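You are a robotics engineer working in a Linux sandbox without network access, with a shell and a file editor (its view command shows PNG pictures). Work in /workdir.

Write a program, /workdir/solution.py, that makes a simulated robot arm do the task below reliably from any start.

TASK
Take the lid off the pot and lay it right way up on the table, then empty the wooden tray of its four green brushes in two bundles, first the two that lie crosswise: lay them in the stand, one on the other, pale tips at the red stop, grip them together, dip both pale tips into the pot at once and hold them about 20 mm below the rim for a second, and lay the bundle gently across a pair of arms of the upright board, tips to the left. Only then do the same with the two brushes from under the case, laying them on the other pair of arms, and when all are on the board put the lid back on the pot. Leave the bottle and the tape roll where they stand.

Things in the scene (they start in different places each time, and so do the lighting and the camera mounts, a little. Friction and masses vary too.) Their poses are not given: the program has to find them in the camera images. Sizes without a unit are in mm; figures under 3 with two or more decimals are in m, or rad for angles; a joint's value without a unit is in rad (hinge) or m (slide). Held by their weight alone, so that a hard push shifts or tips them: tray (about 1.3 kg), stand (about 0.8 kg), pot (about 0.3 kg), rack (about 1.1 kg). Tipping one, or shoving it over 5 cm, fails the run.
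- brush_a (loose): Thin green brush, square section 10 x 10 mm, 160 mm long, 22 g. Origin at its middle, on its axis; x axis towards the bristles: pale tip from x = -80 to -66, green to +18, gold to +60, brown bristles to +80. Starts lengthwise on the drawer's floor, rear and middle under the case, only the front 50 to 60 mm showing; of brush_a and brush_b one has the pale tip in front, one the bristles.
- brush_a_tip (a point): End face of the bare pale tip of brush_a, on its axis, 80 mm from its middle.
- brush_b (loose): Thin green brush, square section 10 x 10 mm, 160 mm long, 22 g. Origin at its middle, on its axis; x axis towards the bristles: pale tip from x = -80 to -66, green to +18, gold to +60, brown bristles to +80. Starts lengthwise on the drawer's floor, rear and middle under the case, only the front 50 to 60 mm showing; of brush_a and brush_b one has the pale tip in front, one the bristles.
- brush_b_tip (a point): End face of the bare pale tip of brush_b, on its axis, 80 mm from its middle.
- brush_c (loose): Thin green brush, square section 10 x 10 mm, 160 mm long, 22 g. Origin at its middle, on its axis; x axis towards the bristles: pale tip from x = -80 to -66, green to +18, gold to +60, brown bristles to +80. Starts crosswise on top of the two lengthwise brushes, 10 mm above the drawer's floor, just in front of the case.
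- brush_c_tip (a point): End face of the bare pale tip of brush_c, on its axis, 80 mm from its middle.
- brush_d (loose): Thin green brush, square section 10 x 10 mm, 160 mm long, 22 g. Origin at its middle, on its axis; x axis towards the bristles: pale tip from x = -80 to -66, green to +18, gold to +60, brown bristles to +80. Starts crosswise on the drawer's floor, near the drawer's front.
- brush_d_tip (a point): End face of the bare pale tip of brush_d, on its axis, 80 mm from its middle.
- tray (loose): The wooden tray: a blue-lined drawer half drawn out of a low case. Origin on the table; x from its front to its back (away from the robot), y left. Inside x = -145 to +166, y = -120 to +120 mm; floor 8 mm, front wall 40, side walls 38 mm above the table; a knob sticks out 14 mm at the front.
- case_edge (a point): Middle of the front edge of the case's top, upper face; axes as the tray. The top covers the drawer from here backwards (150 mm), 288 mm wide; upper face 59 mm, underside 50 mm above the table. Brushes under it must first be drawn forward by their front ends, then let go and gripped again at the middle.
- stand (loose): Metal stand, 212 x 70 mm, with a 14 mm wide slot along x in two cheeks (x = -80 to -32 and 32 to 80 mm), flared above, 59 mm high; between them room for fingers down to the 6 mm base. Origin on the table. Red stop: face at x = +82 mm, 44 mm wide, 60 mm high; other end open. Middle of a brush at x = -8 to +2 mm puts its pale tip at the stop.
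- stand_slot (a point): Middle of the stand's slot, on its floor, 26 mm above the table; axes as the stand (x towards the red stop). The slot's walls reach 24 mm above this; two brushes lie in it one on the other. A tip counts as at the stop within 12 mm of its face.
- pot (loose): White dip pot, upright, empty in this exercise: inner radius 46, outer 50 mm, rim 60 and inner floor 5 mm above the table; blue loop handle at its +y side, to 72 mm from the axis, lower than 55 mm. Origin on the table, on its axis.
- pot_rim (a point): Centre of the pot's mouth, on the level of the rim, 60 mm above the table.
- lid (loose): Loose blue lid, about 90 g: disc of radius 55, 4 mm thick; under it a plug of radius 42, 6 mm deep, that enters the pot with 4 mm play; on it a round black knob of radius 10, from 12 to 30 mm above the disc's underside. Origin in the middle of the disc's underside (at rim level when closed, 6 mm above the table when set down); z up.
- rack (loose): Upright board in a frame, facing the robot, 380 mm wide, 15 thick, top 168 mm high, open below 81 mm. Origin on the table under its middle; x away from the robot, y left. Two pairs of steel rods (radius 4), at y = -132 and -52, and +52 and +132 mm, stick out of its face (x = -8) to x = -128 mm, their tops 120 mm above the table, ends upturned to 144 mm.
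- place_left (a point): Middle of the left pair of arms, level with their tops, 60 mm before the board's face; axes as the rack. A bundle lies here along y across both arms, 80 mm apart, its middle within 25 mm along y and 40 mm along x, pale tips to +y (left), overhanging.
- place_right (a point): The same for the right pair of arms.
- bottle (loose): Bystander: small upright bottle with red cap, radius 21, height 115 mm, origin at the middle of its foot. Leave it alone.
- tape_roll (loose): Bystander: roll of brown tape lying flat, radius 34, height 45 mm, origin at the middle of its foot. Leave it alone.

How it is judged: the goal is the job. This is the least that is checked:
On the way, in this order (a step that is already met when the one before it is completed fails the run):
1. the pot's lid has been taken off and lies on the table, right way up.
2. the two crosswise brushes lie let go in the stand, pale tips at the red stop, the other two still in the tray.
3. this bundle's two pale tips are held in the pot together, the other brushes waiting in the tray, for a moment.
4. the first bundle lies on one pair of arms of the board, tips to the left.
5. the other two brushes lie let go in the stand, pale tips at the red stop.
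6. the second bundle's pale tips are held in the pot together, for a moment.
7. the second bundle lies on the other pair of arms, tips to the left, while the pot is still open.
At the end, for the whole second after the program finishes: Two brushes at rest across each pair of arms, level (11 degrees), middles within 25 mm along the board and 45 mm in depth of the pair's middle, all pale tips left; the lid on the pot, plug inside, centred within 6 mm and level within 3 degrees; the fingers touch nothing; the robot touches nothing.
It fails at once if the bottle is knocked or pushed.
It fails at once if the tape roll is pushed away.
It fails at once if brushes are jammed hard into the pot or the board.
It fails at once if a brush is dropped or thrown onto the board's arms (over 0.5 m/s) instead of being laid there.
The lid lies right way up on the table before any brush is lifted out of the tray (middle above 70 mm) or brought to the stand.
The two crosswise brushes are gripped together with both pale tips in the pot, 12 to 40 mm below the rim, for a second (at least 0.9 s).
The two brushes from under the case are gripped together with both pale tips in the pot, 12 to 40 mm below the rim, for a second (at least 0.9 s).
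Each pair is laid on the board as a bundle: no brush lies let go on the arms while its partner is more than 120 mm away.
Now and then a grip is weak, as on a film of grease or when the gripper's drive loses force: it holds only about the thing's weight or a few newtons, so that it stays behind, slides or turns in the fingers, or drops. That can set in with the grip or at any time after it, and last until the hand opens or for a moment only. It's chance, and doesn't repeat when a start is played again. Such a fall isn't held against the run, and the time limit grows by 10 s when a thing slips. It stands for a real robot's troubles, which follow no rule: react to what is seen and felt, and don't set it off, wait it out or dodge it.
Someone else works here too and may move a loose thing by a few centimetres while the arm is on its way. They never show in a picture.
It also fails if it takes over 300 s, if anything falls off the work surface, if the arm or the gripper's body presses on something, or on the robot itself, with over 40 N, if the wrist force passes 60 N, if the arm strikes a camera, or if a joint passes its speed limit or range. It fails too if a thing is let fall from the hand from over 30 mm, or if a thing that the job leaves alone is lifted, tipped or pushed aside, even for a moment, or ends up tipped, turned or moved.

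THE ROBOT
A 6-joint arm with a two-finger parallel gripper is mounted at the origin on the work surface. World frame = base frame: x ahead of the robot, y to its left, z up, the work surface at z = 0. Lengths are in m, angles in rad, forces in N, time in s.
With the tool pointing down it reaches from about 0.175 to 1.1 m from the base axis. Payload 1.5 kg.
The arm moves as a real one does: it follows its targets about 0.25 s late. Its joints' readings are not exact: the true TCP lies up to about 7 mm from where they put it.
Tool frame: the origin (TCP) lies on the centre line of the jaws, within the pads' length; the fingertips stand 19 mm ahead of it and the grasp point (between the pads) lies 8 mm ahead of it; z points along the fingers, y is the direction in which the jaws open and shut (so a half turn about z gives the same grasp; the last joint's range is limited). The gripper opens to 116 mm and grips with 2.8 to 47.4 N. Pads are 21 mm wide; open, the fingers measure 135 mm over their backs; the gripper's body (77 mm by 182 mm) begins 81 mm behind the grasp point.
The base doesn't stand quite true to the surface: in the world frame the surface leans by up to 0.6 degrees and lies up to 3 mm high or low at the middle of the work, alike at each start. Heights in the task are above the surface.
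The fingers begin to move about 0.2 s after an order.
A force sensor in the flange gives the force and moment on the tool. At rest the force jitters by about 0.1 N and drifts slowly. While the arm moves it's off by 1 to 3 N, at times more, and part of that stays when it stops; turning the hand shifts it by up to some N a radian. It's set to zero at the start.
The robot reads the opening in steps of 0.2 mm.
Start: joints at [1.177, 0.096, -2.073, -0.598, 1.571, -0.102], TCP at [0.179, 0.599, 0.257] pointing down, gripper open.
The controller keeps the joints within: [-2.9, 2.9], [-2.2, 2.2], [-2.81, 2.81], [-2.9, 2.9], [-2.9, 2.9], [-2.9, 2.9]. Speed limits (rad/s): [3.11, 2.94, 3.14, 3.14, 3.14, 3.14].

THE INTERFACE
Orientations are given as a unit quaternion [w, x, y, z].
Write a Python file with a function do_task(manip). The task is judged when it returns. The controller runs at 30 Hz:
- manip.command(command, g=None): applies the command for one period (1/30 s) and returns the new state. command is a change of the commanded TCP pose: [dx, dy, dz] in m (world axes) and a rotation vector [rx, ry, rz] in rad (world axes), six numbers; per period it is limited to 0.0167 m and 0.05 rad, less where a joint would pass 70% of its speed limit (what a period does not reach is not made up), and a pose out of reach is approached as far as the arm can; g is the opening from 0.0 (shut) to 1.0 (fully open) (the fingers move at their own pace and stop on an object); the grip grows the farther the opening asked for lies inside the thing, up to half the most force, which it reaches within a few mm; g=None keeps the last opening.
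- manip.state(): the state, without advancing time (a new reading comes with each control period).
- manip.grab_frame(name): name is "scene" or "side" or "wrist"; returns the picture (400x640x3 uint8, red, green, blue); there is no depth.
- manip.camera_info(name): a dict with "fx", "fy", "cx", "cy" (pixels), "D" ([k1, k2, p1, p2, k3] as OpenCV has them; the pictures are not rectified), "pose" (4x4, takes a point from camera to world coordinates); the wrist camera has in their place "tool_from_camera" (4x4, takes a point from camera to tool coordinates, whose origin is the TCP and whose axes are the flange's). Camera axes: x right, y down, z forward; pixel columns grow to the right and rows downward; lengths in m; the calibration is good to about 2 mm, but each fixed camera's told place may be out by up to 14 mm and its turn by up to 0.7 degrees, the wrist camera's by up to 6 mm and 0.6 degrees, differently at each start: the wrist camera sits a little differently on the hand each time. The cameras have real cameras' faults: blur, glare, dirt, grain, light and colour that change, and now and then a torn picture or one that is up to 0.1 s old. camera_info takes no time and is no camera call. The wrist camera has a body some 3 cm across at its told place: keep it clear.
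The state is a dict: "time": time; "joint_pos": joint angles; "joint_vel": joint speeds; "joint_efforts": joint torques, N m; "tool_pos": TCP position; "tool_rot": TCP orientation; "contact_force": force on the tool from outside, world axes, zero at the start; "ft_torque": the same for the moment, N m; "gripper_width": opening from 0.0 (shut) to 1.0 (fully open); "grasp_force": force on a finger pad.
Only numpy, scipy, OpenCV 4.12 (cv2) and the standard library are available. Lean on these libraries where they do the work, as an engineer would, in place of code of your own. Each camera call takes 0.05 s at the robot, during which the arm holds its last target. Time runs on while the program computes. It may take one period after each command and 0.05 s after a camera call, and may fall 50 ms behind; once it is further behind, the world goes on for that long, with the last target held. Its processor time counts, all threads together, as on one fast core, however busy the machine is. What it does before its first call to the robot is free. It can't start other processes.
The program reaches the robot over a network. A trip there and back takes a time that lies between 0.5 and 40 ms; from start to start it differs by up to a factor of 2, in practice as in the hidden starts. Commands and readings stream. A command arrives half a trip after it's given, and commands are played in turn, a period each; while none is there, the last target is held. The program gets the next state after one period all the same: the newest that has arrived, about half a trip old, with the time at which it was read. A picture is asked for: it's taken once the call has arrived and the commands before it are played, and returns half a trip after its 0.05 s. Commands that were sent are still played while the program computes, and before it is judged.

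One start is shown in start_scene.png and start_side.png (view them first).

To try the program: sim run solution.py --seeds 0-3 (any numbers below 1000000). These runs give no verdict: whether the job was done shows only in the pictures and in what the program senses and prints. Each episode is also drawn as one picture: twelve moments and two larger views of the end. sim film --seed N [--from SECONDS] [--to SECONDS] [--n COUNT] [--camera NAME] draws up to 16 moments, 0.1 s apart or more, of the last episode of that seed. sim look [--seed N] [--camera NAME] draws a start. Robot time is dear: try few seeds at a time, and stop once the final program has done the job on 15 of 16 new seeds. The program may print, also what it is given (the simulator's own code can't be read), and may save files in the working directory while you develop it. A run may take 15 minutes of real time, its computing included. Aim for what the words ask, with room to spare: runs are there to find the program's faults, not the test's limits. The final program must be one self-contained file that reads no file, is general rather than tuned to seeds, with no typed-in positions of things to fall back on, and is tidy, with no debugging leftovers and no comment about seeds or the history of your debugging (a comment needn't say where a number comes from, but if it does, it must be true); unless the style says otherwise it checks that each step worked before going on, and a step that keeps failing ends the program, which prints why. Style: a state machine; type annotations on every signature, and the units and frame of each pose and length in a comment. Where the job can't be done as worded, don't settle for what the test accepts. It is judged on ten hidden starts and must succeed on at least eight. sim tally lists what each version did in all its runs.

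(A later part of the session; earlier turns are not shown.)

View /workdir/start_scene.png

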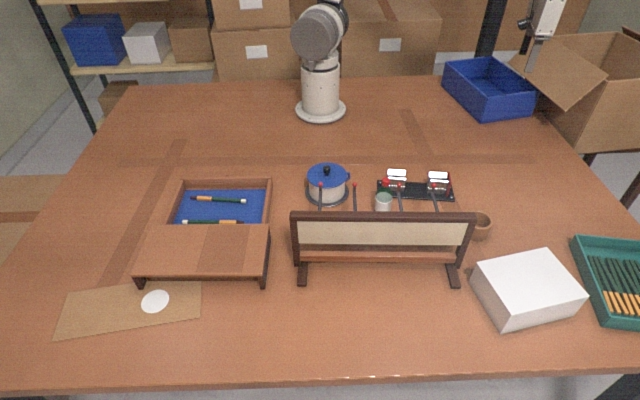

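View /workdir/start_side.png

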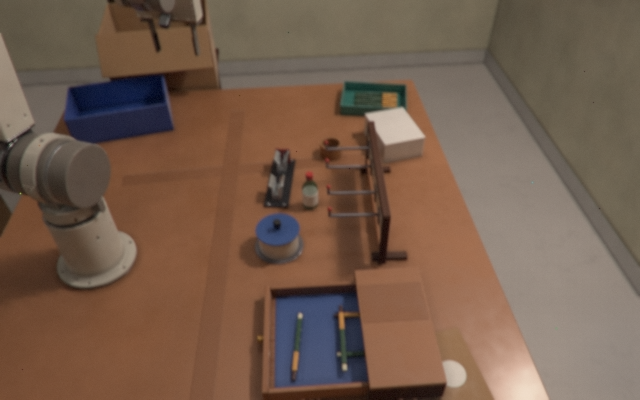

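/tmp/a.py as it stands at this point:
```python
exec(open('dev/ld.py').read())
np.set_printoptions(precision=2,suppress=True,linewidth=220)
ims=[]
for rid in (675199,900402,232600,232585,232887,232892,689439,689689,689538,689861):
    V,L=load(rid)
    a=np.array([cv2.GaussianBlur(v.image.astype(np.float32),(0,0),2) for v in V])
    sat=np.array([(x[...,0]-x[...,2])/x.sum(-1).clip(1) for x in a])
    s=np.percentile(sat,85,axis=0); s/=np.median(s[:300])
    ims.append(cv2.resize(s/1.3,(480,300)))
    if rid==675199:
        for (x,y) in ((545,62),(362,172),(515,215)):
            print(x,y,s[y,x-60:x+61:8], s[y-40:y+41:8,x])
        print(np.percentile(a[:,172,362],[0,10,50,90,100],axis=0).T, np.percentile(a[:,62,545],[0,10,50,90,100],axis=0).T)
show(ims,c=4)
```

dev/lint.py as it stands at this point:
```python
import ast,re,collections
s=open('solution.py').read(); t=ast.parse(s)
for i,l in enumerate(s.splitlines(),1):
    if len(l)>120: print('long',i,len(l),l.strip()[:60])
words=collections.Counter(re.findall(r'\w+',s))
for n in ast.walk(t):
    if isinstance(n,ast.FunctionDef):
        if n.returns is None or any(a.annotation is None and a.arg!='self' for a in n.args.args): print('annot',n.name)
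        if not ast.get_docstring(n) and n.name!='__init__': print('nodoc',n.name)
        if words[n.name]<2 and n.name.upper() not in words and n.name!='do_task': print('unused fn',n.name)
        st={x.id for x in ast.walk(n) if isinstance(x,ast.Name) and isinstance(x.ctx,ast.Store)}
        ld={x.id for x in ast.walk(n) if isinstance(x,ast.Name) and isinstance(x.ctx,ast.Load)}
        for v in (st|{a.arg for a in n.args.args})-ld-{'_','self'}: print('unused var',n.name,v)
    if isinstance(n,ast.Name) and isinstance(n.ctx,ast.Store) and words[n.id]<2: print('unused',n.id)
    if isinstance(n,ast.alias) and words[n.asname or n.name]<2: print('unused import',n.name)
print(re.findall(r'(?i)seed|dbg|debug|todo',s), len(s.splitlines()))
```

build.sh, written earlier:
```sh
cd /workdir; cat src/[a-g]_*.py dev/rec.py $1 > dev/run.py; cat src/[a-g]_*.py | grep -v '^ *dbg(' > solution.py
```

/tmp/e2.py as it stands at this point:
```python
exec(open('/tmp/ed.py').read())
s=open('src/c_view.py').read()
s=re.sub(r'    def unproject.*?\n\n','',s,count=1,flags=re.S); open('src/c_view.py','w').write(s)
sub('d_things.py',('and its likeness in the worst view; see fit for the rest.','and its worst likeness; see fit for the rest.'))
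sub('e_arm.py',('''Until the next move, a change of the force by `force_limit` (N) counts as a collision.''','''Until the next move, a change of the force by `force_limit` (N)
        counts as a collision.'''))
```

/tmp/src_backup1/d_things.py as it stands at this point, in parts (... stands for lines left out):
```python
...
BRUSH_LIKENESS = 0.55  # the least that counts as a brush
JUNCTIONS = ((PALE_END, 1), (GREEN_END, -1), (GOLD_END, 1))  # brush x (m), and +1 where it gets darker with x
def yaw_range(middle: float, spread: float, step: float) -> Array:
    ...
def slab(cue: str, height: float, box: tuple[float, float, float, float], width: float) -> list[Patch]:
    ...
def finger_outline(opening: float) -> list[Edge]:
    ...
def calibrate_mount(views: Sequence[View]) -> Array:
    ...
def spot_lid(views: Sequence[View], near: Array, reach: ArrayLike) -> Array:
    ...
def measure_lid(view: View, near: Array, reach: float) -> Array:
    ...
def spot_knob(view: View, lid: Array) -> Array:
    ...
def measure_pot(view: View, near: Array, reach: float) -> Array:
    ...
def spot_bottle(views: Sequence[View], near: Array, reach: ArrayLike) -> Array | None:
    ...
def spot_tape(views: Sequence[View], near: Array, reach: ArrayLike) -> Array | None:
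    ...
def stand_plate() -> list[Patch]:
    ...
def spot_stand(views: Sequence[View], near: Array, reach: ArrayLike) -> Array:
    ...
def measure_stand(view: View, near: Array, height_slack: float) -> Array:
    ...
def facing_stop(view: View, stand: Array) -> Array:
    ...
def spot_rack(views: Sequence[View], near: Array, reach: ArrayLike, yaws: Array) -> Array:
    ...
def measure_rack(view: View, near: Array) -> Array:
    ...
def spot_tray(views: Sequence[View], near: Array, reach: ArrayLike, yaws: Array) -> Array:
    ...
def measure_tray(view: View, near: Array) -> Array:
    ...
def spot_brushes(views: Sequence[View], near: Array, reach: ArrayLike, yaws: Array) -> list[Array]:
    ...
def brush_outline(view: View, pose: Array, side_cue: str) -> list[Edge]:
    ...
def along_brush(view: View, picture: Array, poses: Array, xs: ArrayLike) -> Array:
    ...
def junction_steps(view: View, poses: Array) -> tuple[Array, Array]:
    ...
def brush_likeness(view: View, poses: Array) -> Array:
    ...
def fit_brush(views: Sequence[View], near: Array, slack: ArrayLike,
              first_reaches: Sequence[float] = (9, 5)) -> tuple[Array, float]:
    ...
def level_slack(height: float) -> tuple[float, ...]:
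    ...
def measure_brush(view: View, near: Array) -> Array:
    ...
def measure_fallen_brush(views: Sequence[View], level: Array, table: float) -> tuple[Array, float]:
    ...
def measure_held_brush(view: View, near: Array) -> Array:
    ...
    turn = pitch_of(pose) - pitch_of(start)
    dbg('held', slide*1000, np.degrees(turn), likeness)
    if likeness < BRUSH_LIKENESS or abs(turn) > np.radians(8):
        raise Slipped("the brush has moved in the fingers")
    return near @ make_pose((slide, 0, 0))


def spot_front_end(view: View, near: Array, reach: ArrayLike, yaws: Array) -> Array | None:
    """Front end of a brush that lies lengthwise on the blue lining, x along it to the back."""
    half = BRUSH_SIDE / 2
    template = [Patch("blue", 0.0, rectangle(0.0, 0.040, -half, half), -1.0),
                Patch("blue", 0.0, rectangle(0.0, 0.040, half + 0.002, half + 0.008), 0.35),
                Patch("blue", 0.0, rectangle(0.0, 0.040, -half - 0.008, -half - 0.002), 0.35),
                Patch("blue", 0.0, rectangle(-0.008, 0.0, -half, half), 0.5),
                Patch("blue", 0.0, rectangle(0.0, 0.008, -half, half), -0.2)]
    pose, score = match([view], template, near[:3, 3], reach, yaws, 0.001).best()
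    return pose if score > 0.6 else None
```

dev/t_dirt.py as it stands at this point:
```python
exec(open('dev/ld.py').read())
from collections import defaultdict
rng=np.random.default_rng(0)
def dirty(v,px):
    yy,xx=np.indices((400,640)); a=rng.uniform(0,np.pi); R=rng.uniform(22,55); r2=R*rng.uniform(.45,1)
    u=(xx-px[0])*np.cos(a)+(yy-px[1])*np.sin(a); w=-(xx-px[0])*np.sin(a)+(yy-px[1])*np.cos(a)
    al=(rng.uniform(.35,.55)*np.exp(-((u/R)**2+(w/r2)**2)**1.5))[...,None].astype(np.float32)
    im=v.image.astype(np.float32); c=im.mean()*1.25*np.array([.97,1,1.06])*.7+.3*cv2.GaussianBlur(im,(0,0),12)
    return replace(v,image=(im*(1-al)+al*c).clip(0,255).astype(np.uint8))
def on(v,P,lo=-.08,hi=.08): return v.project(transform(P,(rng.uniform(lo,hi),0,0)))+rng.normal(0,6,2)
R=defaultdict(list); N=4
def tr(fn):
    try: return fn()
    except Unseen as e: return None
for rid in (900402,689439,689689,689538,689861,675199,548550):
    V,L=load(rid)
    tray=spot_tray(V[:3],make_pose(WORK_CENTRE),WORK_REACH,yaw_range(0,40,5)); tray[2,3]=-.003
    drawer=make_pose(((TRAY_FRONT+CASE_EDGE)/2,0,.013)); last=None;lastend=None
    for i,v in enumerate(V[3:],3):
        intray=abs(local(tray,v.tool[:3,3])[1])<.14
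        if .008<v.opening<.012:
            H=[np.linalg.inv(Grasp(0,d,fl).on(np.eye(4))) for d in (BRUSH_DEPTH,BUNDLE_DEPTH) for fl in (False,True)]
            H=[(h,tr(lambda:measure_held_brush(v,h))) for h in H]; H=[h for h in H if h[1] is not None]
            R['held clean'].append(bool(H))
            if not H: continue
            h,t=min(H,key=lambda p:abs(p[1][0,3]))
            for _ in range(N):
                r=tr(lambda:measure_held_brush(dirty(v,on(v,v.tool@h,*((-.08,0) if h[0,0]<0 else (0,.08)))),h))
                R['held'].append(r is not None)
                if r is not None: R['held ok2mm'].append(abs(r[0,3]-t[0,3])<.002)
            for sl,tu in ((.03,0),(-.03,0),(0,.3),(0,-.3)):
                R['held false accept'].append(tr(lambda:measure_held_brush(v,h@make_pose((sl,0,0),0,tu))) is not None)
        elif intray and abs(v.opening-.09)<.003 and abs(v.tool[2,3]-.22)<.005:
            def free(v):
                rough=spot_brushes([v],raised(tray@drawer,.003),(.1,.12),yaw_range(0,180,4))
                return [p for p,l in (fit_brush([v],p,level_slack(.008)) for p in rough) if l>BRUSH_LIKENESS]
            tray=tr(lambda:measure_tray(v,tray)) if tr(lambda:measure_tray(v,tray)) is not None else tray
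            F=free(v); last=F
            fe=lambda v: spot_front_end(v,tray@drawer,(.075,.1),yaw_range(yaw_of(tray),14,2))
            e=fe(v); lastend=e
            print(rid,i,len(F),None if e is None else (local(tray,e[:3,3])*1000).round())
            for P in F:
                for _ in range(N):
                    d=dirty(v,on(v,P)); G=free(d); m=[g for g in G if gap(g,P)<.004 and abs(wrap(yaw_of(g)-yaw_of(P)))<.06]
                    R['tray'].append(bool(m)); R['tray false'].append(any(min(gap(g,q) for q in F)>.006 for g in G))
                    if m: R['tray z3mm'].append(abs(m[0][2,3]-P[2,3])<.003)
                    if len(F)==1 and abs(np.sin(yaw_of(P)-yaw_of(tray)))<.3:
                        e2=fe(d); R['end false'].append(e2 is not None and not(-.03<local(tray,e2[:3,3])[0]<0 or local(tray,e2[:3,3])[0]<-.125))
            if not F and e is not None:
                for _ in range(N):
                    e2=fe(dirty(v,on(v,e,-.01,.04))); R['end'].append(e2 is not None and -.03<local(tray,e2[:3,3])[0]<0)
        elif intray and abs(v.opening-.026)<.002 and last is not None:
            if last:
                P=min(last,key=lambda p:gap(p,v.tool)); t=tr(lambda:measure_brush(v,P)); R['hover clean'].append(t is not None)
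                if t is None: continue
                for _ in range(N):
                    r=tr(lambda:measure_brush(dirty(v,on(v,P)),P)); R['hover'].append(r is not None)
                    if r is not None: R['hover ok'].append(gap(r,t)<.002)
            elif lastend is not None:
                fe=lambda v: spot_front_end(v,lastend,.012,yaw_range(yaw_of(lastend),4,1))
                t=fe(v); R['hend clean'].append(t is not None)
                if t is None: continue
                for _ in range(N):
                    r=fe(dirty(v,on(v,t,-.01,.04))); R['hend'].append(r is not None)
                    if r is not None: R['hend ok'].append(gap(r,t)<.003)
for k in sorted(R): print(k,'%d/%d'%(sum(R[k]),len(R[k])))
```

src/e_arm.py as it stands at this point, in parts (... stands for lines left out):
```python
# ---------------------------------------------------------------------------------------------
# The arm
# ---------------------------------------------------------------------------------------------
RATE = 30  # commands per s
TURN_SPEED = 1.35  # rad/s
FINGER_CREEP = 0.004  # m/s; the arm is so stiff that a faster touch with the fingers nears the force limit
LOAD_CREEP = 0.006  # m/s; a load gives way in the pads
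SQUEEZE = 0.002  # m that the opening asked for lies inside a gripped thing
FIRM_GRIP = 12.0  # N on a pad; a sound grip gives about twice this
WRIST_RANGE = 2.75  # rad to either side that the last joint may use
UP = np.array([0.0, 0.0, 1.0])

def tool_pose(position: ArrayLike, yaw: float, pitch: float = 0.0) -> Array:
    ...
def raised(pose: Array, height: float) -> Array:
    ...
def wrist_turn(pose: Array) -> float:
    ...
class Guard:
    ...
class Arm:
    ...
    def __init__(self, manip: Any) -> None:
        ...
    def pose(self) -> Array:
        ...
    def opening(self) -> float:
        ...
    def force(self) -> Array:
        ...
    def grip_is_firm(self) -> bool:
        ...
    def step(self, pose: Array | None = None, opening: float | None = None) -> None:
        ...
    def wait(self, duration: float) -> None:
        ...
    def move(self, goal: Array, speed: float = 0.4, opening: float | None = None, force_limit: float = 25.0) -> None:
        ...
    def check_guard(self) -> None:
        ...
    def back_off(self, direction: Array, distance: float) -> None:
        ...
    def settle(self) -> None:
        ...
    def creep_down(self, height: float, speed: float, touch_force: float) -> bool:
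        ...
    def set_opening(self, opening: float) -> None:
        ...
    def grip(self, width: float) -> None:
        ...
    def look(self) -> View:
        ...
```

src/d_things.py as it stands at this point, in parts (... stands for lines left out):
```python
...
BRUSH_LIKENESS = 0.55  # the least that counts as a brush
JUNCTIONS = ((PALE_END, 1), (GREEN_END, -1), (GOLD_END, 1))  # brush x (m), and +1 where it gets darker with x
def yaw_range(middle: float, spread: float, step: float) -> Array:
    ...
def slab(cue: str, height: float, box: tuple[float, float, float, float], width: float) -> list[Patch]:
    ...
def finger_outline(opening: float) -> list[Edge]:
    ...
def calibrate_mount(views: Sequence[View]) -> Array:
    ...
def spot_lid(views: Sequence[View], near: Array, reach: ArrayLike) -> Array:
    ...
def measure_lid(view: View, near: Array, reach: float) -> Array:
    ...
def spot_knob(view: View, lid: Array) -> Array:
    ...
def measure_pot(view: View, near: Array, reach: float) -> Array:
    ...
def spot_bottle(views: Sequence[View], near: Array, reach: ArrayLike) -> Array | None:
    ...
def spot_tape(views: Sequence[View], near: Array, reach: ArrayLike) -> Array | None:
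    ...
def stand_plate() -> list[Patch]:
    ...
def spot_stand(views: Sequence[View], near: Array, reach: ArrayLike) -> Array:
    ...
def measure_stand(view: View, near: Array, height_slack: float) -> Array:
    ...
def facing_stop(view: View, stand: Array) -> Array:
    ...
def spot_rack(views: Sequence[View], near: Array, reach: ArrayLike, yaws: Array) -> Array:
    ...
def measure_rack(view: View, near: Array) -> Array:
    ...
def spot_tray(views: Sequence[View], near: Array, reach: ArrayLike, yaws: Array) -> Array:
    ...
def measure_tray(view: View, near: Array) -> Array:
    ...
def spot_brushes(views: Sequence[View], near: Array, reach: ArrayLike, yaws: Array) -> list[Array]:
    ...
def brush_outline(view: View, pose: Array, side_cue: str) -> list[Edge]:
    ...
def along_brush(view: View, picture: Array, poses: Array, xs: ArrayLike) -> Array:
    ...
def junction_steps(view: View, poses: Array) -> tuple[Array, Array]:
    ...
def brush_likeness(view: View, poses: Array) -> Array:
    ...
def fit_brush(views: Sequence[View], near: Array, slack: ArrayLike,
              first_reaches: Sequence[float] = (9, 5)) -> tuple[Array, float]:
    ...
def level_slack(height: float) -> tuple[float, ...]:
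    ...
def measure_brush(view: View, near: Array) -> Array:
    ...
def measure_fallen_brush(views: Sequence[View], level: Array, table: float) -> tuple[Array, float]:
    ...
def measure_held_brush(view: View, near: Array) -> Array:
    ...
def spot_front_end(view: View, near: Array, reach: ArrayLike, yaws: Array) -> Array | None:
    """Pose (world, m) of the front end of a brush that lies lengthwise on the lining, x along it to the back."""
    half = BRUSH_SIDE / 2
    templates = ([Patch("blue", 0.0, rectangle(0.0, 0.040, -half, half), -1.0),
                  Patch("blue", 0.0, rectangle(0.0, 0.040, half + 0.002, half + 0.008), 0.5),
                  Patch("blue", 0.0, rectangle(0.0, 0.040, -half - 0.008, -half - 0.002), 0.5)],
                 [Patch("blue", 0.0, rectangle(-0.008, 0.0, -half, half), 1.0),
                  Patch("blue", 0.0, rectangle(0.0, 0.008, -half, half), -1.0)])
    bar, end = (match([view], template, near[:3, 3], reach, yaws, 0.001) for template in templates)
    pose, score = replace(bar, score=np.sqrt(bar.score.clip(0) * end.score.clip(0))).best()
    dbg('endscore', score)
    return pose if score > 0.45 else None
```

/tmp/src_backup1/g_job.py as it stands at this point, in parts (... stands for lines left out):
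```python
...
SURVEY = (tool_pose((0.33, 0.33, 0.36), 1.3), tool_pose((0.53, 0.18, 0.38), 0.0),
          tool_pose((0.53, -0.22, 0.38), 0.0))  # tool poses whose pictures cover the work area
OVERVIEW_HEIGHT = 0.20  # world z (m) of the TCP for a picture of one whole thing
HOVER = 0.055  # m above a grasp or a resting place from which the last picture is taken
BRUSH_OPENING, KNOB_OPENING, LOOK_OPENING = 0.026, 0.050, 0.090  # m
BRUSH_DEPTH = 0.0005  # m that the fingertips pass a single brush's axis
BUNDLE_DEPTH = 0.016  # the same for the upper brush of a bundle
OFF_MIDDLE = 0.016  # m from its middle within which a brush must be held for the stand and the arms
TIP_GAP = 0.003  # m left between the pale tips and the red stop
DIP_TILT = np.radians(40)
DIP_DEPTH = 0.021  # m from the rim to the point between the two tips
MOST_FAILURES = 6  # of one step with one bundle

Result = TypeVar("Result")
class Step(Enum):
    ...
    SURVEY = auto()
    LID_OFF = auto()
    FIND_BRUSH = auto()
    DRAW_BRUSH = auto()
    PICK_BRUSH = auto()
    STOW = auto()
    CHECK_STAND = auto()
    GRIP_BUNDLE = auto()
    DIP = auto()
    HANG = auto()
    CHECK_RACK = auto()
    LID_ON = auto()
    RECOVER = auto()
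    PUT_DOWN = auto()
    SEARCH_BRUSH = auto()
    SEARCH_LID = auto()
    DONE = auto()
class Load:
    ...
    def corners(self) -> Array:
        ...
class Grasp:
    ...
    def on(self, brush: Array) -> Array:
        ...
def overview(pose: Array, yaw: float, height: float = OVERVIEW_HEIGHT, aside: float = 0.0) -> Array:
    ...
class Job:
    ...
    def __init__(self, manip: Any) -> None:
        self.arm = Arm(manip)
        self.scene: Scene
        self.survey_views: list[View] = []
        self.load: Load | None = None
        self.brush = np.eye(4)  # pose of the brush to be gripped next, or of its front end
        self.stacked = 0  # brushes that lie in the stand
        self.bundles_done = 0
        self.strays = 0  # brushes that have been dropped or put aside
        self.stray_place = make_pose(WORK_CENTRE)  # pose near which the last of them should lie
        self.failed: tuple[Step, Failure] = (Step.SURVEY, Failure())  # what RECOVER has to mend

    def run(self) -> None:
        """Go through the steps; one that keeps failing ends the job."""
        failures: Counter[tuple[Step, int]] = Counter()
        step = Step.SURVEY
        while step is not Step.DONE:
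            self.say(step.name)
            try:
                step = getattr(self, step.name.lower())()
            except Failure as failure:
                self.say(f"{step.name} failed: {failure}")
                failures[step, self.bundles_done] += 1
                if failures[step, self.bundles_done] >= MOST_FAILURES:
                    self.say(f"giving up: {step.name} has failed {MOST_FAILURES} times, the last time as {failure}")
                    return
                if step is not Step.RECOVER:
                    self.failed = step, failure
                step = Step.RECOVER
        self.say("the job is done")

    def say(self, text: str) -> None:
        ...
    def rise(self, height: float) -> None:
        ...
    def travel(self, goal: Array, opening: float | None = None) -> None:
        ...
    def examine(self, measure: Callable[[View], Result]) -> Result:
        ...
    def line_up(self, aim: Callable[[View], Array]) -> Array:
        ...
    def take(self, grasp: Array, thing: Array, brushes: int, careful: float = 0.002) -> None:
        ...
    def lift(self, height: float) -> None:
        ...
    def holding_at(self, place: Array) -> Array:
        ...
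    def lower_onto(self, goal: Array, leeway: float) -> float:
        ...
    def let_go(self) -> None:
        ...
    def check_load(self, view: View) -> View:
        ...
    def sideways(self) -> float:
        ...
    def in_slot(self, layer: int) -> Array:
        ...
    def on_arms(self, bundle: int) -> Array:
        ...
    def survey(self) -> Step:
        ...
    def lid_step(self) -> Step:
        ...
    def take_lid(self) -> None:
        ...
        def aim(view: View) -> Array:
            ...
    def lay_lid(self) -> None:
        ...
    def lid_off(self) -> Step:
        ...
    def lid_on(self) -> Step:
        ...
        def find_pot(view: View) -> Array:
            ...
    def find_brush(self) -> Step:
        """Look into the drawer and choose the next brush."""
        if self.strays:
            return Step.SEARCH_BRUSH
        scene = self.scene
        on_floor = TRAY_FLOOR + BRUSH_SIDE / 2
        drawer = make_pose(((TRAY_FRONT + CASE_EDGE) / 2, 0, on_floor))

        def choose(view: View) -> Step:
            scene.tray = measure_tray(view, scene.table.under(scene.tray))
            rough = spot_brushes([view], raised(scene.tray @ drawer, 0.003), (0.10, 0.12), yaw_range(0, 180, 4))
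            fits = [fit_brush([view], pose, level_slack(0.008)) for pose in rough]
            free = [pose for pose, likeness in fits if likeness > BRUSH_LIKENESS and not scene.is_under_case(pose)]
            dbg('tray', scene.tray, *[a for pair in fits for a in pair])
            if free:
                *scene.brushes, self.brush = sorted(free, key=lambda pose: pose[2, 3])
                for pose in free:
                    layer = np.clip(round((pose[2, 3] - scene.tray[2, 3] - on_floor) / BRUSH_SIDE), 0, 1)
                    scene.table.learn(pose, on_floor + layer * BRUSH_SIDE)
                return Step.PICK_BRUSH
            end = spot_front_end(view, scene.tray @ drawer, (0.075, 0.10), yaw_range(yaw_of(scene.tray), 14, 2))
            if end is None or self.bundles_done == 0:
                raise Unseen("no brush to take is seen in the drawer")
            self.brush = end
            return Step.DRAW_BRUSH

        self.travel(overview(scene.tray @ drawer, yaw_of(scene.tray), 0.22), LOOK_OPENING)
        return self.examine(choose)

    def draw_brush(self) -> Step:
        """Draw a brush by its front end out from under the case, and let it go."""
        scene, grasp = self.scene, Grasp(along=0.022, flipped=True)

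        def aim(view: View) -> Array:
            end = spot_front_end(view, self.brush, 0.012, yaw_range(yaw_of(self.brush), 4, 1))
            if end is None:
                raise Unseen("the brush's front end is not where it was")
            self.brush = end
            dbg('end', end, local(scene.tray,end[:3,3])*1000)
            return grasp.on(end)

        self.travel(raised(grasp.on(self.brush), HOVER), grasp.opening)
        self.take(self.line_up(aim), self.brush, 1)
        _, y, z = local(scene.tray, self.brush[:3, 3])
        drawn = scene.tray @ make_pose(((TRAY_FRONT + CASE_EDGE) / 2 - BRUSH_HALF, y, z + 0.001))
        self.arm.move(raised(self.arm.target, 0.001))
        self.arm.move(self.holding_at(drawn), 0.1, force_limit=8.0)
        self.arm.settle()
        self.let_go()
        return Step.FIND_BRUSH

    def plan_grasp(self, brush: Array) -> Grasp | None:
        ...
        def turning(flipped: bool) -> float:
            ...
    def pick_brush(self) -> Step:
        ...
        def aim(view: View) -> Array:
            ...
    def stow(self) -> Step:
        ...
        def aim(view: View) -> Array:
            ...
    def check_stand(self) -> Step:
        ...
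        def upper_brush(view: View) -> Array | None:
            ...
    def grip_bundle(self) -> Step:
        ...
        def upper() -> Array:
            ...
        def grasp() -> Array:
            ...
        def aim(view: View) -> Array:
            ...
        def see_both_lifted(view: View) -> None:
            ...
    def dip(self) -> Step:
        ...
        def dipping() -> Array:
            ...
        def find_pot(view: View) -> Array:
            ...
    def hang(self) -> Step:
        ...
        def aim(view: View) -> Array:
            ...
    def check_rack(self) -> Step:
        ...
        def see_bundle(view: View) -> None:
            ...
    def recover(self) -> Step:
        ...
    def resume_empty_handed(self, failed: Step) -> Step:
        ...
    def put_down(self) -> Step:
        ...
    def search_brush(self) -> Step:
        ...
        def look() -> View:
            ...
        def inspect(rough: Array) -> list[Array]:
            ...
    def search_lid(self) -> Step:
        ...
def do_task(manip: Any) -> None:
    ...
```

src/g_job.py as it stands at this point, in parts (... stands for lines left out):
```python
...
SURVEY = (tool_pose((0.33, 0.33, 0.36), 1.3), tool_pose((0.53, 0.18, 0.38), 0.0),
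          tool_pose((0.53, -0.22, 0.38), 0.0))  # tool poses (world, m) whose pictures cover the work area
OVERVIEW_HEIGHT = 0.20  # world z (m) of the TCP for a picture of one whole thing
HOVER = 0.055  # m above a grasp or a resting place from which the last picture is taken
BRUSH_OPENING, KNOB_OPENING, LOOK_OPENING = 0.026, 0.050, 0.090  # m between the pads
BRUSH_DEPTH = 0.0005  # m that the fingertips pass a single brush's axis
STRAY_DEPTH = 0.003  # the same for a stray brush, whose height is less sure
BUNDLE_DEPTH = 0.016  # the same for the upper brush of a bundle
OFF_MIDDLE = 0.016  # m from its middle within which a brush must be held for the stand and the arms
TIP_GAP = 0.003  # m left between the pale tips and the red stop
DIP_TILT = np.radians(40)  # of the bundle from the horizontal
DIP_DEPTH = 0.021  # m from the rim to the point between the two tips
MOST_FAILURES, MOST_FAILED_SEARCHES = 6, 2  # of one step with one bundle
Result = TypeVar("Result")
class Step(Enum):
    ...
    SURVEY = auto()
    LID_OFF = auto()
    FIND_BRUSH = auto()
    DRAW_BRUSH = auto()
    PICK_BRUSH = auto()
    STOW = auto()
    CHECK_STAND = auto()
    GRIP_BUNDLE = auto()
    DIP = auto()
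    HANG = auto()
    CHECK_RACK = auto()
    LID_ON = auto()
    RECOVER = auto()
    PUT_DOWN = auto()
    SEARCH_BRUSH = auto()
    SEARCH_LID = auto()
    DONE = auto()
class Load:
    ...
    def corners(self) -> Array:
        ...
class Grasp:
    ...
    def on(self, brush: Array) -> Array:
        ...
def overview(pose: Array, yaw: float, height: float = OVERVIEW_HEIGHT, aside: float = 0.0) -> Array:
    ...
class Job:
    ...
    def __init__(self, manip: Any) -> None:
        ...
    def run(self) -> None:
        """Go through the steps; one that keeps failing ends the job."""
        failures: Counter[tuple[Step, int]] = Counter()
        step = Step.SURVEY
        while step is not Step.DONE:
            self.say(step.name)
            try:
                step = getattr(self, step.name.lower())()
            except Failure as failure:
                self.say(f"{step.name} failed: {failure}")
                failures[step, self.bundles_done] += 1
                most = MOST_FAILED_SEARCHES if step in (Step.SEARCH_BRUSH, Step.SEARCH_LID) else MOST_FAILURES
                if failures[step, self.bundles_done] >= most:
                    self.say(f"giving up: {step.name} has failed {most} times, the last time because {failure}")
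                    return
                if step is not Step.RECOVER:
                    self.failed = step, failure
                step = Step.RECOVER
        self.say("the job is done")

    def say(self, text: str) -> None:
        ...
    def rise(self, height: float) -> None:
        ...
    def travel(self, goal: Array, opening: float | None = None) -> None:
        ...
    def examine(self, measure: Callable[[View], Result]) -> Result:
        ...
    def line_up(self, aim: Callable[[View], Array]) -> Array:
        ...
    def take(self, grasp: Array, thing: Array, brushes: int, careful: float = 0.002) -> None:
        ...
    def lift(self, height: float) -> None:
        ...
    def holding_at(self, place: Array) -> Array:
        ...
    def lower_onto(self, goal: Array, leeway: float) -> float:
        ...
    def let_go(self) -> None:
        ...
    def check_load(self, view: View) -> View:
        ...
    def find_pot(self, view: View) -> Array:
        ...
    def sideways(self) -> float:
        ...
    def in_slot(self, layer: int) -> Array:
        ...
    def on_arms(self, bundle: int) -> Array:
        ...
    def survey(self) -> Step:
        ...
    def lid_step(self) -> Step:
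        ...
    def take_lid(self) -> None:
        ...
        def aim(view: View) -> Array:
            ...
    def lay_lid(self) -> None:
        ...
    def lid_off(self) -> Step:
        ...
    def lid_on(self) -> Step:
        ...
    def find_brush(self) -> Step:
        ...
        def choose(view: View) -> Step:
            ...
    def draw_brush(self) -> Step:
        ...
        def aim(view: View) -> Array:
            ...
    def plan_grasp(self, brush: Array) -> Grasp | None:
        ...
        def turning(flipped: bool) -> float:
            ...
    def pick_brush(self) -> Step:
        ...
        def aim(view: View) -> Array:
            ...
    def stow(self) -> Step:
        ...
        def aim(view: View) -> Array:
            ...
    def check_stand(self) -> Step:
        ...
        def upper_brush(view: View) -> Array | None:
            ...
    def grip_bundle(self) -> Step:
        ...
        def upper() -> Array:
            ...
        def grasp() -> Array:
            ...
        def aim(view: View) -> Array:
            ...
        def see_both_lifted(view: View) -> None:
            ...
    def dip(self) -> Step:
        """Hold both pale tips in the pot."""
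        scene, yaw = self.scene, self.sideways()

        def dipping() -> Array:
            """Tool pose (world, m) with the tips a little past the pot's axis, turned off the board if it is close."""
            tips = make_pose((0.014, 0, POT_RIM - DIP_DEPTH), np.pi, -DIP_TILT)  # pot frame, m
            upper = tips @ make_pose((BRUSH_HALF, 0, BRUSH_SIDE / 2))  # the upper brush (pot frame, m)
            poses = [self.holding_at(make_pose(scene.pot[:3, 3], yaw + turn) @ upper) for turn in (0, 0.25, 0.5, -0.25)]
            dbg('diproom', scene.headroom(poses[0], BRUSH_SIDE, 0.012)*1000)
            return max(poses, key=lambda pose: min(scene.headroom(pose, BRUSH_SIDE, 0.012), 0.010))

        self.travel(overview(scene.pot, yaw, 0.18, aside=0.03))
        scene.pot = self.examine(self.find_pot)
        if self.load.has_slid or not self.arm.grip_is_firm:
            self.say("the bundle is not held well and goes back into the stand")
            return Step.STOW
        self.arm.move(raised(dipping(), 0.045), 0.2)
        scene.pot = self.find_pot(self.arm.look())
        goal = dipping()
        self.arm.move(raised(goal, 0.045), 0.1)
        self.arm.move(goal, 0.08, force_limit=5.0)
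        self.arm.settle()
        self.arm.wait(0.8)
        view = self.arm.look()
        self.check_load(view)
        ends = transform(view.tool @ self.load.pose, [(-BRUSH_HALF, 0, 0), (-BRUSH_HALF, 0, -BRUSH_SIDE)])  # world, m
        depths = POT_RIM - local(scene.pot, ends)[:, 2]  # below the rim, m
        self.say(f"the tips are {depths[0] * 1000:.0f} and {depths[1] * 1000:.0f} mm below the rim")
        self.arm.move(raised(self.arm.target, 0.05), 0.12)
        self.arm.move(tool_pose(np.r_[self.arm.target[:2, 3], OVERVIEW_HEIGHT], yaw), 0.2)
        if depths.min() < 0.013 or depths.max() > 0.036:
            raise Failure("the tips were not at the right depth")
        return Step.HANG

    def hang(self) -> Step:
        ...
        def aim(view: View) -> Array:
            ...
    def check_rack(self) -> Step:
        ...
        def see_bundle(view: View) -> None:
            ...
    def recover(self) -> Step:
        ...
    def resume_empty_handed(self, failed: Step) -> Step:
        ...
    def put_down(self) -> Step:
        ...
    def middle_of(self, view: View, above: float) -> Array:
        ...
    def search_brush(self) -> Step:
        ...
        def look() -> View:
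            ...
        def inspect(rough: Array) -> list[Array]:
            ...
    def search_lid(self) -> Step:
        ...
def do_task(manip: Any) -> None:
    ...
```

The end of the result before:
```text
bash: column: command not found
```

```bash
cd /workdir && pr -m -t -w 110 /tmp/before.txt /tmp/after.txt
```

```text
900402 6 2 [-15.  37.  13.]			       900402 6 2 [-14.	 37.  13.]
900402 14 1 [-15.  37.	13.]			       900402 14 1 [-14.  37.  13.]
900402 25 0 [-15.  37.	13.]			       900402 25 0 [-14.  37.  13.]
900402 27 1 [-14. -47.	13.]			       900402 27 1 [-124.   36.	  13.]
900402 31 0 [-14. -47.	13.]			       900402 31 0 [-13. -47.  13.]
900402 33 1 [-129.  -49.   13.]			       900402 33 1 [-128.  -50.	  13.]
689439 7 2 [-18. -44.  13.]			       689439 7 2 [-17. -44.  13.]
689439 11 1 [-18. -44.	13.]			       689439 11 1 [-17. -44.  13.]
689439 22 0 [-18. -44.	13.]			       689439 22 0 [-17. -44.  13.]
689439 24 1 [-15.  55.	13.]			       689439 24 1 [-15.  55.  13.]
689439 31 0 [-15.  55.	13.]			       689439 31 0 [-14.  54.  13.]
689439 33 1 [-129.   56.   13.]			       689439 33 1 [-128.   55.	  13.]
689689 7 2 [-12.  39.  13.]			       689689 7 2 [-11.	 39.  13.]
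689689 11 1 [-12.  40.	13.]			       689689 11 1 [-12.  40.  13.]
689689 22 0 [-12.  40.	13.]			       689689 22 0 [-12.  40.  13.]
689689 24 1 [-131.   40.   13.]			       689689 24 1 [-131.   40.	  13.]
689689 28 0 [-13. -38.	13.]			       689689 28 0 [-13. -39.  13.]
689689 30 1 [-116.  -38.   13.]			       689689 30 1 [-115.  -42.	  13.]
689538 7 2 [-12.  50.  13.]			       689538 7 2 [-12.	 50.  13.]
689538 15 1 [-12.  50.	13.]			       689538 15 1 [-12.  50.  13.]
689538 26 0 [-12.  50.	13.]			       689538 26 0 [-12.  50.  13.]
689538 28 1 [-131.   51.   13.]			       689538 28 1 [-130.   51.	  13.]
689538 32 0 [-12. -49.	13.]			       689538 32 0 [-11. -49.  13.]
689538 34 1 [-116.  -51.   13.]			       689538 34 1 [-114.  -51.	  13.]
689861 7 2 [-12. -42.  13.]			       689861 7 2 [-12. -42.  13.]
689861 11 1 [-12. -42.	13.]			       689861 11 1 [-12. -42.  13.]
689861 22 0 [-12. -42.	13.]			       689861 22 0 [-11. -42.  13.]
689861 24 1 [-11.  33.	13.]			       689861 24 1 [-11.  35.  13.]
689861 32 0 [-12.  34.	13.]			       689861 32 0 [-11.  35.  13.]
689861 34 1 [-45.  30.	13.]			       689861 34 1 [-129.   33.	  13.]
675199 7 2 [-16. -38.  13.]			       675199 7 2 [-15. -38.  13.]
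675199 11 1 [-16. -40.	13.]			       675199 11 1 [-15. -39.  13.]
675199 56 0 [-15. -39.	13.]			       675199 56 0 [-15. -39.  13.]
675199 58 0 [-12.  52.	13.]			       675199 58 1 [-11.  54.  13.]
675199 60 1 [-130.   51.   13.]			       675199 60 2 [-130.   52.	  13.]
675199 64 0 [-32. -34.	13.]			       675199 64 1 [-31. -32.  13.]
675199 69 1 [-32. -33.	13.]			       675199 69 1 [-125.  -26.	  13.]
548550 7 2 [-18. -44.  13.]			       548550 7 2 [-17. -44.  13.]
548550 11 1 [-18. -44.	13.]			       548550 11 1 [-17. -44.  13.]
end 46/52					       end 41/44
end false 12/48					       end false 11/52
held 388/392					       held 390/392
held clean 98/98				       held clean 98/98
held false accept 164/392			       held false accept 170/392
held ok2mm 388/388				       held ok2mm 390/390
hend 50/60					       hend 43/44
hend clean 15/16				       hend clean 11/11
hend ok 49/50					       hend ok 43/43
hover 116/116					       hover 136/136
hover clean 29/29				       hover clean 34/34
hover ok 116/116				       hover ok 136/136
tray 117/132					       tray 119/144
tray false 2/132				       tray false 2/144
tray z3mm 117/117				       tray z3mm 119/119
```

```bash
cd /workdir && cat > /tmp/e4.py <<'E'
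exec(open('/tmp/ed.py').read())
s=open('src/d_things.py').read()
i=s.index('def spot_front_end')
s=s[:i]+'''def spot_front_end(view: View, near: Array, reach: ArrayLike, yaws: Array) -> Array | None:
    """Pose (world, m) of the front end of a brush that lies lengthwise on the lining, x along it to the back."""
    half = BRUSH_SIDE / 2

    def bar(x0: float, x1: float) -> Scores:
        """How much less blue than its sides a strip from x0 to x1 (m from the end) is."""
        template = [Patch("blue", 0.0, rectangle(x0, x1, -half, half), -1.0),
                    Patch("blue", 0.0, rectangle(x0, x1, half + 0.002, half + 0.008), 0.5),
                    Patch("blue", 0.0, rectangle(x0, x1, -half - 0.008, -half - 0.002), 0.5)]
        return match([view], template, near[:3, 3], reach, yaws, 0.001)

    shaft = bar(0.0, 0.040)
    step = bar(0.0, 0.008).score - bar(-0.008, 0.0).score
    pose, score = replace(shaft, score=np.sqrt(shaft.score.clip(0) * step.clip(0))).best()
    return pose if score > 0.35 else None


'''
open('/tmp/d_try.py','w').write(s)
E
cat > /tmp/a.py <<'E'
src=open('dev/t_dirt.py').read()
exec(src[:src.index('R=defaultdict')])
def feats(v,e):
    def m(c,xs,ys): 
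        px=v.project(transform(e,box_corners(xs,ys,0.0)))[None]
        w=sample(v.clear,px)[0]; val=sample(v.cues[c],px)[0]
        return (val.T@w)/max(w.sum(),1)
    xs=np.linspace(-.03,-.004,14); xi=np.linspace(.004,.03,14); mid=(-.002,.002)
    out=[]
    for x in (xs,xi):
        c=np.log(m('colour',x,mid)+.03); l=np.log(m('colour',x,(.010,.012))+.03); r=np.log(m('colour',x,(-.010,-.012))+.03)
        d=c-(l+r)/2; out.append(np.linalg.norm(d-d.mean()))
    return np.array([m('blue',xs,mid),m('blue',xs,(-.011,.011)),m('blue',xi,mid),*out])
np.set_printoptions(precision=2,suppress=True,linewidth=200)
T=[];F=[]
for rid,trues,frees in ((900402,(25,31),(33,)),(689439,(22,31),(33,)),(689689,(22,28),(30,)),(689538,(26,32),(34,)),(689861,(22,32),(34,)),(675199,(56,),(64,))):
    V,L=load(rid); tray=spot_tray(V[:3],make_pose(WORK_CENTRE),WORK_REACH,yaw_range(0,40,5)); tray[2,3]=-.003
    drawer=make_pose(((TRAY_FRONT+CASE_EDGE)/2,0,.013))
    for i in trues+frees:
        v=V[i]; tray=measure_tray(v,tray)
        fe=lambda v: spot_front_end(v,tray@drawer,(.075,.1),yaw_range(yaw_of(tray),14,2))
        e=fe(v)
        for k in range(12):
            if i in trues: d=dirty(v,on(v,e,-.03,.04))
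            else: d=dirty(v,v.project(transform(tray,(rng.uniform(-.13,.02),local(tray,e[:3,3])[1],.013))))
            e2=fe(d if k else v)
            if e2 is None: continue
            x=local(tray,e2[:3,3])[0]; ft=np.r_[feats(d if k else v,e2),x]
            if i in trues: T.append(ft)
            elif x>-.126: F.append(ft)
T=np.array(T);F=np.array(F)
print(np.percentile(T,[0,5,50,95,100],axis=0)); print(np.percentile(T[:,0]/T[:,1],[0,5,50]), np.percentile(T[:,3]/T[:,4],[50,95,100])); print(F)
E
python3 /tmp/a.py
```

```text
[[ 0.71  0.76  0.    0.    0.2  -0.02]
 [ 0.83  0.91  0.    0.    0.26 -0.02]
 [ 1.    1.    0.    0.01  0.43 -0.01]
 [ 1.    1.    0.06  0.06  0.78 -0.01]
 [ 1.    1.    0.1   0.16  0.97  0.  ]]
[0.77 0.88 1.  ] [0.02 0.09 0.19]
[[ 0.77  0.92  0.    0.1   0.55 -0.12]
 [ 0.72  0.88  0.    0.1   0.94 -0.12]
 [ 0.72  0.88  0.    0.1   0.92 -0.12]
 [ 0.47  0.55  0.01  0.08  0.5  -0.12]
 [ 0.72  0.88  0.    0.1   0.94 -0.12]
 [ 0.72  0.88  0.    0.1   0.89 -0.12]
 [ 0.65  0.7   0.    0.04  0.69 -0.12]
 [ 0.67  0.88  0.    0.15  0.76 -0.12]
 [ 0.72  0.88  0.    0.1   0.94 -0.12]
 [ 0.72  0.88  0.    0.1   0.93 -0.12]
 [ 0.71  0.88  0.    0.09  0.62 -0.12]
 [ 0.72  0.88  0.    0.1   0.93 -0.12]
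 [ 0.71  0.9   0.    0.07  0.76 -0.11]
 [ 0.72  0.89  0.    0.07  0.57 -0.11]
 [ 0.56  0.69  0.    0.03  0.52 -0.11]
 [ 0.71  0.9   0.    0.07  0.63 -0.11]
 [ 0.71  0.9   0.    0.07  0.75 -0.11]
 [ 0.71  0.9   0.    0.07  0.61 -0.11]
 [ 0.68  0.81  0.    0.05  0.44 -0.11]
 [ 0.71  0.9   0.    0.07  0.67 -0.11]
 [ 0.7   0.85  0.    0.06  0.5  -0.11]
 [ 0.7   0.85  0.    0.05  0.42 -0.11]
 [ 0.7   0.85  0.    0.06  0.46 -0.11]
 [ 0.71  0.9   0.    0.07  0.76 -0.11]
 [ 0.69  0.51  0.    0.05  0.72 -0.03]
 [ 0.69  0.51  0.    0.05  0.72 -0.03]
 [ 0.69  0.51  0.    0.05  0.72 -0.03]
 [ 0.69  0.51  0.    0.05  0.72 -0.03]
 [ 0.66  0.51  0.    0.05  0.71 -0.03]
 [ 0.69  0.51  0.    0.06  0.72 -0.03]
 [ 0.69  0.51  0.    0.06  0.72 -0.03]]
```

```bash
cd /workdir && cat > /tmp/a.py <<'E'
exec(open('dev/ld.py').read())
np.set_printoptions(precision=1,suppress=True,linewidth=200)
for rid in (900402,689439,689689,689538,689861,675199,232585,232887,232892):
    V,L=load(rid)
    m=(L[:,11]>12)&(L[:,3]<.036)&(L[:,2]<-.15)
    idx=np.flatnonzero(m); 
    for seg in np.split(idx,np.flatnonzero(np.diff(idx)>1)+1):
        if len(seg) and np.ptp(L[seg,1])>.05:
            k=seg[np.argmax(L[seg,4]<L[seg[0],4]-.0005)]
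            d=L[k:seg[-1],7:10]-L[k-1,7:10]
            print(rid,'t%.0f'%L[k,0],'norm max %.1f'%np.linalg.norm(d,axis=1).max(),d.min(0),d.max(0))
E
python3 /tmp/a.py
```

```text
900402 t103 norm max 1.6 [-0.5 -0.2 -1.3] [0.9 1.2 0.6]
900402 t130 norm max 1.6 [-0.3 -0.8 -1.1] [1.5 0.9 0.2]
689439 t91 norm max 6.1 [-0.9 -1.7 -1.4] [2.  0.6 5.9]
689439 t132 norm max 2.1 [-0.5 -0.5 -1.6] [1.7 0.9 0.2]
689689 t89 norm max 2.0 [-0.7 -0.4 -1.6] [ 1.1  1.5 -0. ]
689689 t118 norm max 1.2 [-0.9 -0.8 -1. ] [0.9 0.8 0.4]
689538 t103 norm max 1.9 [-0.6 -0.9 -1.8] [0.9 0.8 0.1]
689538 t130 norm max 2.1 [-0.6 -1.1 -2. ] [0.8 0.4 0.1]
689861 t89 norm max 1.5 [-0.2 -0.8 -1.1] [1.4 0.8 0.1]
689861 t130 norm max 1.9 [-0.  -1.1 -1.3] [1.8 0.4 0.3]
675199 t239 norm max 5.7 [-0.1 -1.  -1.6] [2.3 0.5 5.2]
675199 t248 norm max 2.5 [ 0.  -1.2 -2. ] [1.4 0.5 0.2]
232887 t96 norm max 1.8 [-0.4 -0.7 -1.7] [1.  0.8 0.2]
```

```bash
cd /workdir && cat > /tmp/e5.py <<'E'
exec(open('/tmp/ed.py').read())
sub('e_arm.py',('FINGER_CREEP = 0.004','FINGER_CREEP = 0.003'))
sub('d_things.py',("    dbg('endscore', score)\n",""),
('''    templates = ([Patch("blue", 0.0, rectangle(0.0, 0.040, -half, half), -1.0),
                  Patch("blue", 0.0, rectangle(0.0, 0.040, half + 0.002, half + 0.008), 0.5),
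                  Patch("blue", 0.0, rectangle(0.0, 0.040, -half - 0.008, -half - 0.002), 0.5)],
                 [Patch("blue", 0.0, rectangle(-0.008, 0.0, -half, half), 1.0),
                  Patch("blue", 0.0, rectangle(0.0, 0.008, -half, half), -1.0)])
    bar, end = (match([view], template, near[:3, 3], reach, yaws, 0.001) for template in templates)
    pose, score = replace(bar, score=np.sqrt(bar.score.clip(0) * end.score.clip(0))).best()
''','''    shaft = [Patch("blue", 0.0, rectangle(0.0, 0.040, -half, half), -1.0),
             Patch("blue", 0.0, rectangle(0.0, 0.040, half + 0.002, half + 0.008), 0.5),
             Patch("blue", 0.0, rectangle(0.0, 0.040, -half - 0.008, -half - 0.002), 0.5)]
    end = [Patch("blue", 0.0, rectangle(-0.008, 0.0, -half, half), 1.0),
           Patch("blue", 0.0, rectangle(0.0, 0.008, -half, half), -1.0)]
    shafts, ends = (match([view], template, near[:3, 3], reach, yaws, 0.001) for template in (shaft, end))
    pose, score = replace(shafts, score=np.sqrt(shafts.score.clip(0) * ends.score.clip(0))).best()  # both must show
'''))
sub('g_job.py',
('''y, z + 0.001))
        self.arm.move(raised(self.arm.target, 0.001))
        self.arm.move(self.holding_at(drawn), 0.1, force_limit=8.0)
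''','''y, z + DRAW_LIFT))
        self.arm.move(raised(self.arm.target, DRAW_LIFT))
        self.arm.wait(0.3)
        self.arm.move(self.holding_at(drawn), 0.1, force_limit=4.0)  # less than it takes to drag the tray
'''.replace("  # less than it takes to drag the tray","  # so little, lest a snag drag the tray along")),
('''OFF_MIDDLE = 0.016''','''DRAW_LIFT = 0.003  # m off the drawer's floor at which a brush is drawn out
OFF_MIDDLE = 0.016'''),
('''        scene.pot = self.find_pot(self.arm.look())''','''        scene.pot = self.examine(self.find_pot)'''),
('''        self.failed: tuple''','''        self.failures: Counter[tuple[Step, int]] = Counter()  # by step and bundle
        self.failed: tuple'''),
('''        failures: Counter[tuple[Step, int]] = Counter()
        step''','''        step'''),
('''                failures[step, self.bundles_done] += 1''','''                self.failures[step, self.bundles_done] += 1'''),
('''                if failures[step, self.bundles_done] >= most''','''                if self.failures[step, self.bundles_done] >= most'''),
('''        self.travel(overview(scene.tray @ drawer, yaw_of(scene.tray), 0.22), LOOK_OPENING)
''','''        aside = (0.0, 0.035, -0.035)[sum(self.failures.values()) % 3]  # m; a new viewpoint after each failure
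        self.travel(overview(scene.tray @ drawer, yaw_of(scene.tray), 0.22, aside), LOOK_OPENING)
'''),
)
E
python3 /tmp/e5.py; sh dev/build.sh; python3 dev/lint.py
cat > dev/t_dirt2.py <<'E'
src=open('dev/t_dirt.py').read()
exec(src[:src.index('for rid in')])
def many(v,n=6,spread=(110,90)):
    for _ in range(n): v=dirty(v,(rng.normal(330,spread[0]),rng.normal(160,spread[1])))
    return v
def test(name,v,fn,tol=.002,n=2):
    t=tr(lambda:fn(v))
    if t is None: return None
    for _ in range(N):
        r=tr(lambda:fn(many(v,n,(60,60)))); R[name].append(r is not None)
        if r is not None: R[name+' ok'].append(np.linalg.norm((r-t)[:3,3])<tol)
    return t
for rid in (900402,689439,689689,689538,689861,548550):
    V,L=load(rid)
    c=make_pose(WORK_CENTRE)
    def sv(S):
        lid=spot_lid(S,raised(c,POT_RIM),WORK_REACH)
        return [lid,spot_tray(S,c,WORK_REACH,yaw_range(0,40,5)),spot_stand(S,c,WORK_REACH),spot_rack(S,c@make_pose((-BALL_X,0,0)),WORK_REACH,yaw_range(0,30,2)),spot_bottle(S,c,WORK_REACH),spot_tape(S,c,WORK_REACH)]
    T=sv(V[:3]); lid,tray,stand,rack=T[:4]
    for k in range(8):
        st=rng.bit_generator.state; S=[]
        for v in V[:3]: rng.bit_generator.state=st; S.append(many(v,8,(160,100)))
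        m=tr(lambda:calibrate_mount(S)); R['mount'].append(m is not None)
        if m is not None: R['mount ok'].append(np.linalg.norm((m-calibrate_mount(V[:3]))[:3,3])<.001)
        r=tr(lambda:sv(S)); R['survey'].append(r is not None)
        if r:
            for n,a,b in zip('lid tray stand rack bottle tape'.split(),r,T):
                if b is not None: R['survey '+n].append(a is not None and gap(a,b)<.015 and abs(wrap(yaw_of(a)-yaw_of(b)))<.15)
    pot=raised(lid,-POT_RIM-.006)
    for v in V[3:]:
        z=v.tool[2,3]
        if abs(v.opening-.05)<.003: test('lid',v,lambda v:measure_lid(v,make_pose((*v.tool[:2,3],z-.087)),.06),.003)
        elif gap(v.tool,stand)<.08 and z<.21 and (v.opening>.02 or z<.15):
            t=test('stand',v,lambda v:measure_stand(v,raised(stand,-.005),.003 if v.opening>.08 else 0),.003)
        elif abs(v.opening-.09)<.003 and abs(z-.22)<.005: test('tray',v,lambda v:measure_tray(v,raised(tray,-.003)),.004)
        elif v.opening<.012 and gap(v.tool,pot)<.1: test('pot',v,lambda v:measure_pot(v,pot,.06),.003)
        elif v.opening<.012 and gap(v.tool,rack)<.15: test('rack',v,lambda v:measure_rack(v,raised(rack,-.005)),.004)
for k in sorted(R): print(k,'%d/%d'%(sum(R[k]),len(R[k])))
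E
python3 dev/t_dirt2.py
```

```text
[] 1730
lid 44/44
lid ok 44/44
mount 48/48
mount ok 48/48
pot 132/132
pot ok 132/132
rack 48/48
rack ok 48/48
stand 260/260
stand ok 260/260
survey 48/48
survey bottle 48/48
survey lid 48/48
survey rack 48/48
survey stand 48/48
survey tape 48/48
survey tray 48/48
tray 128/128
tray ok 128/128
```

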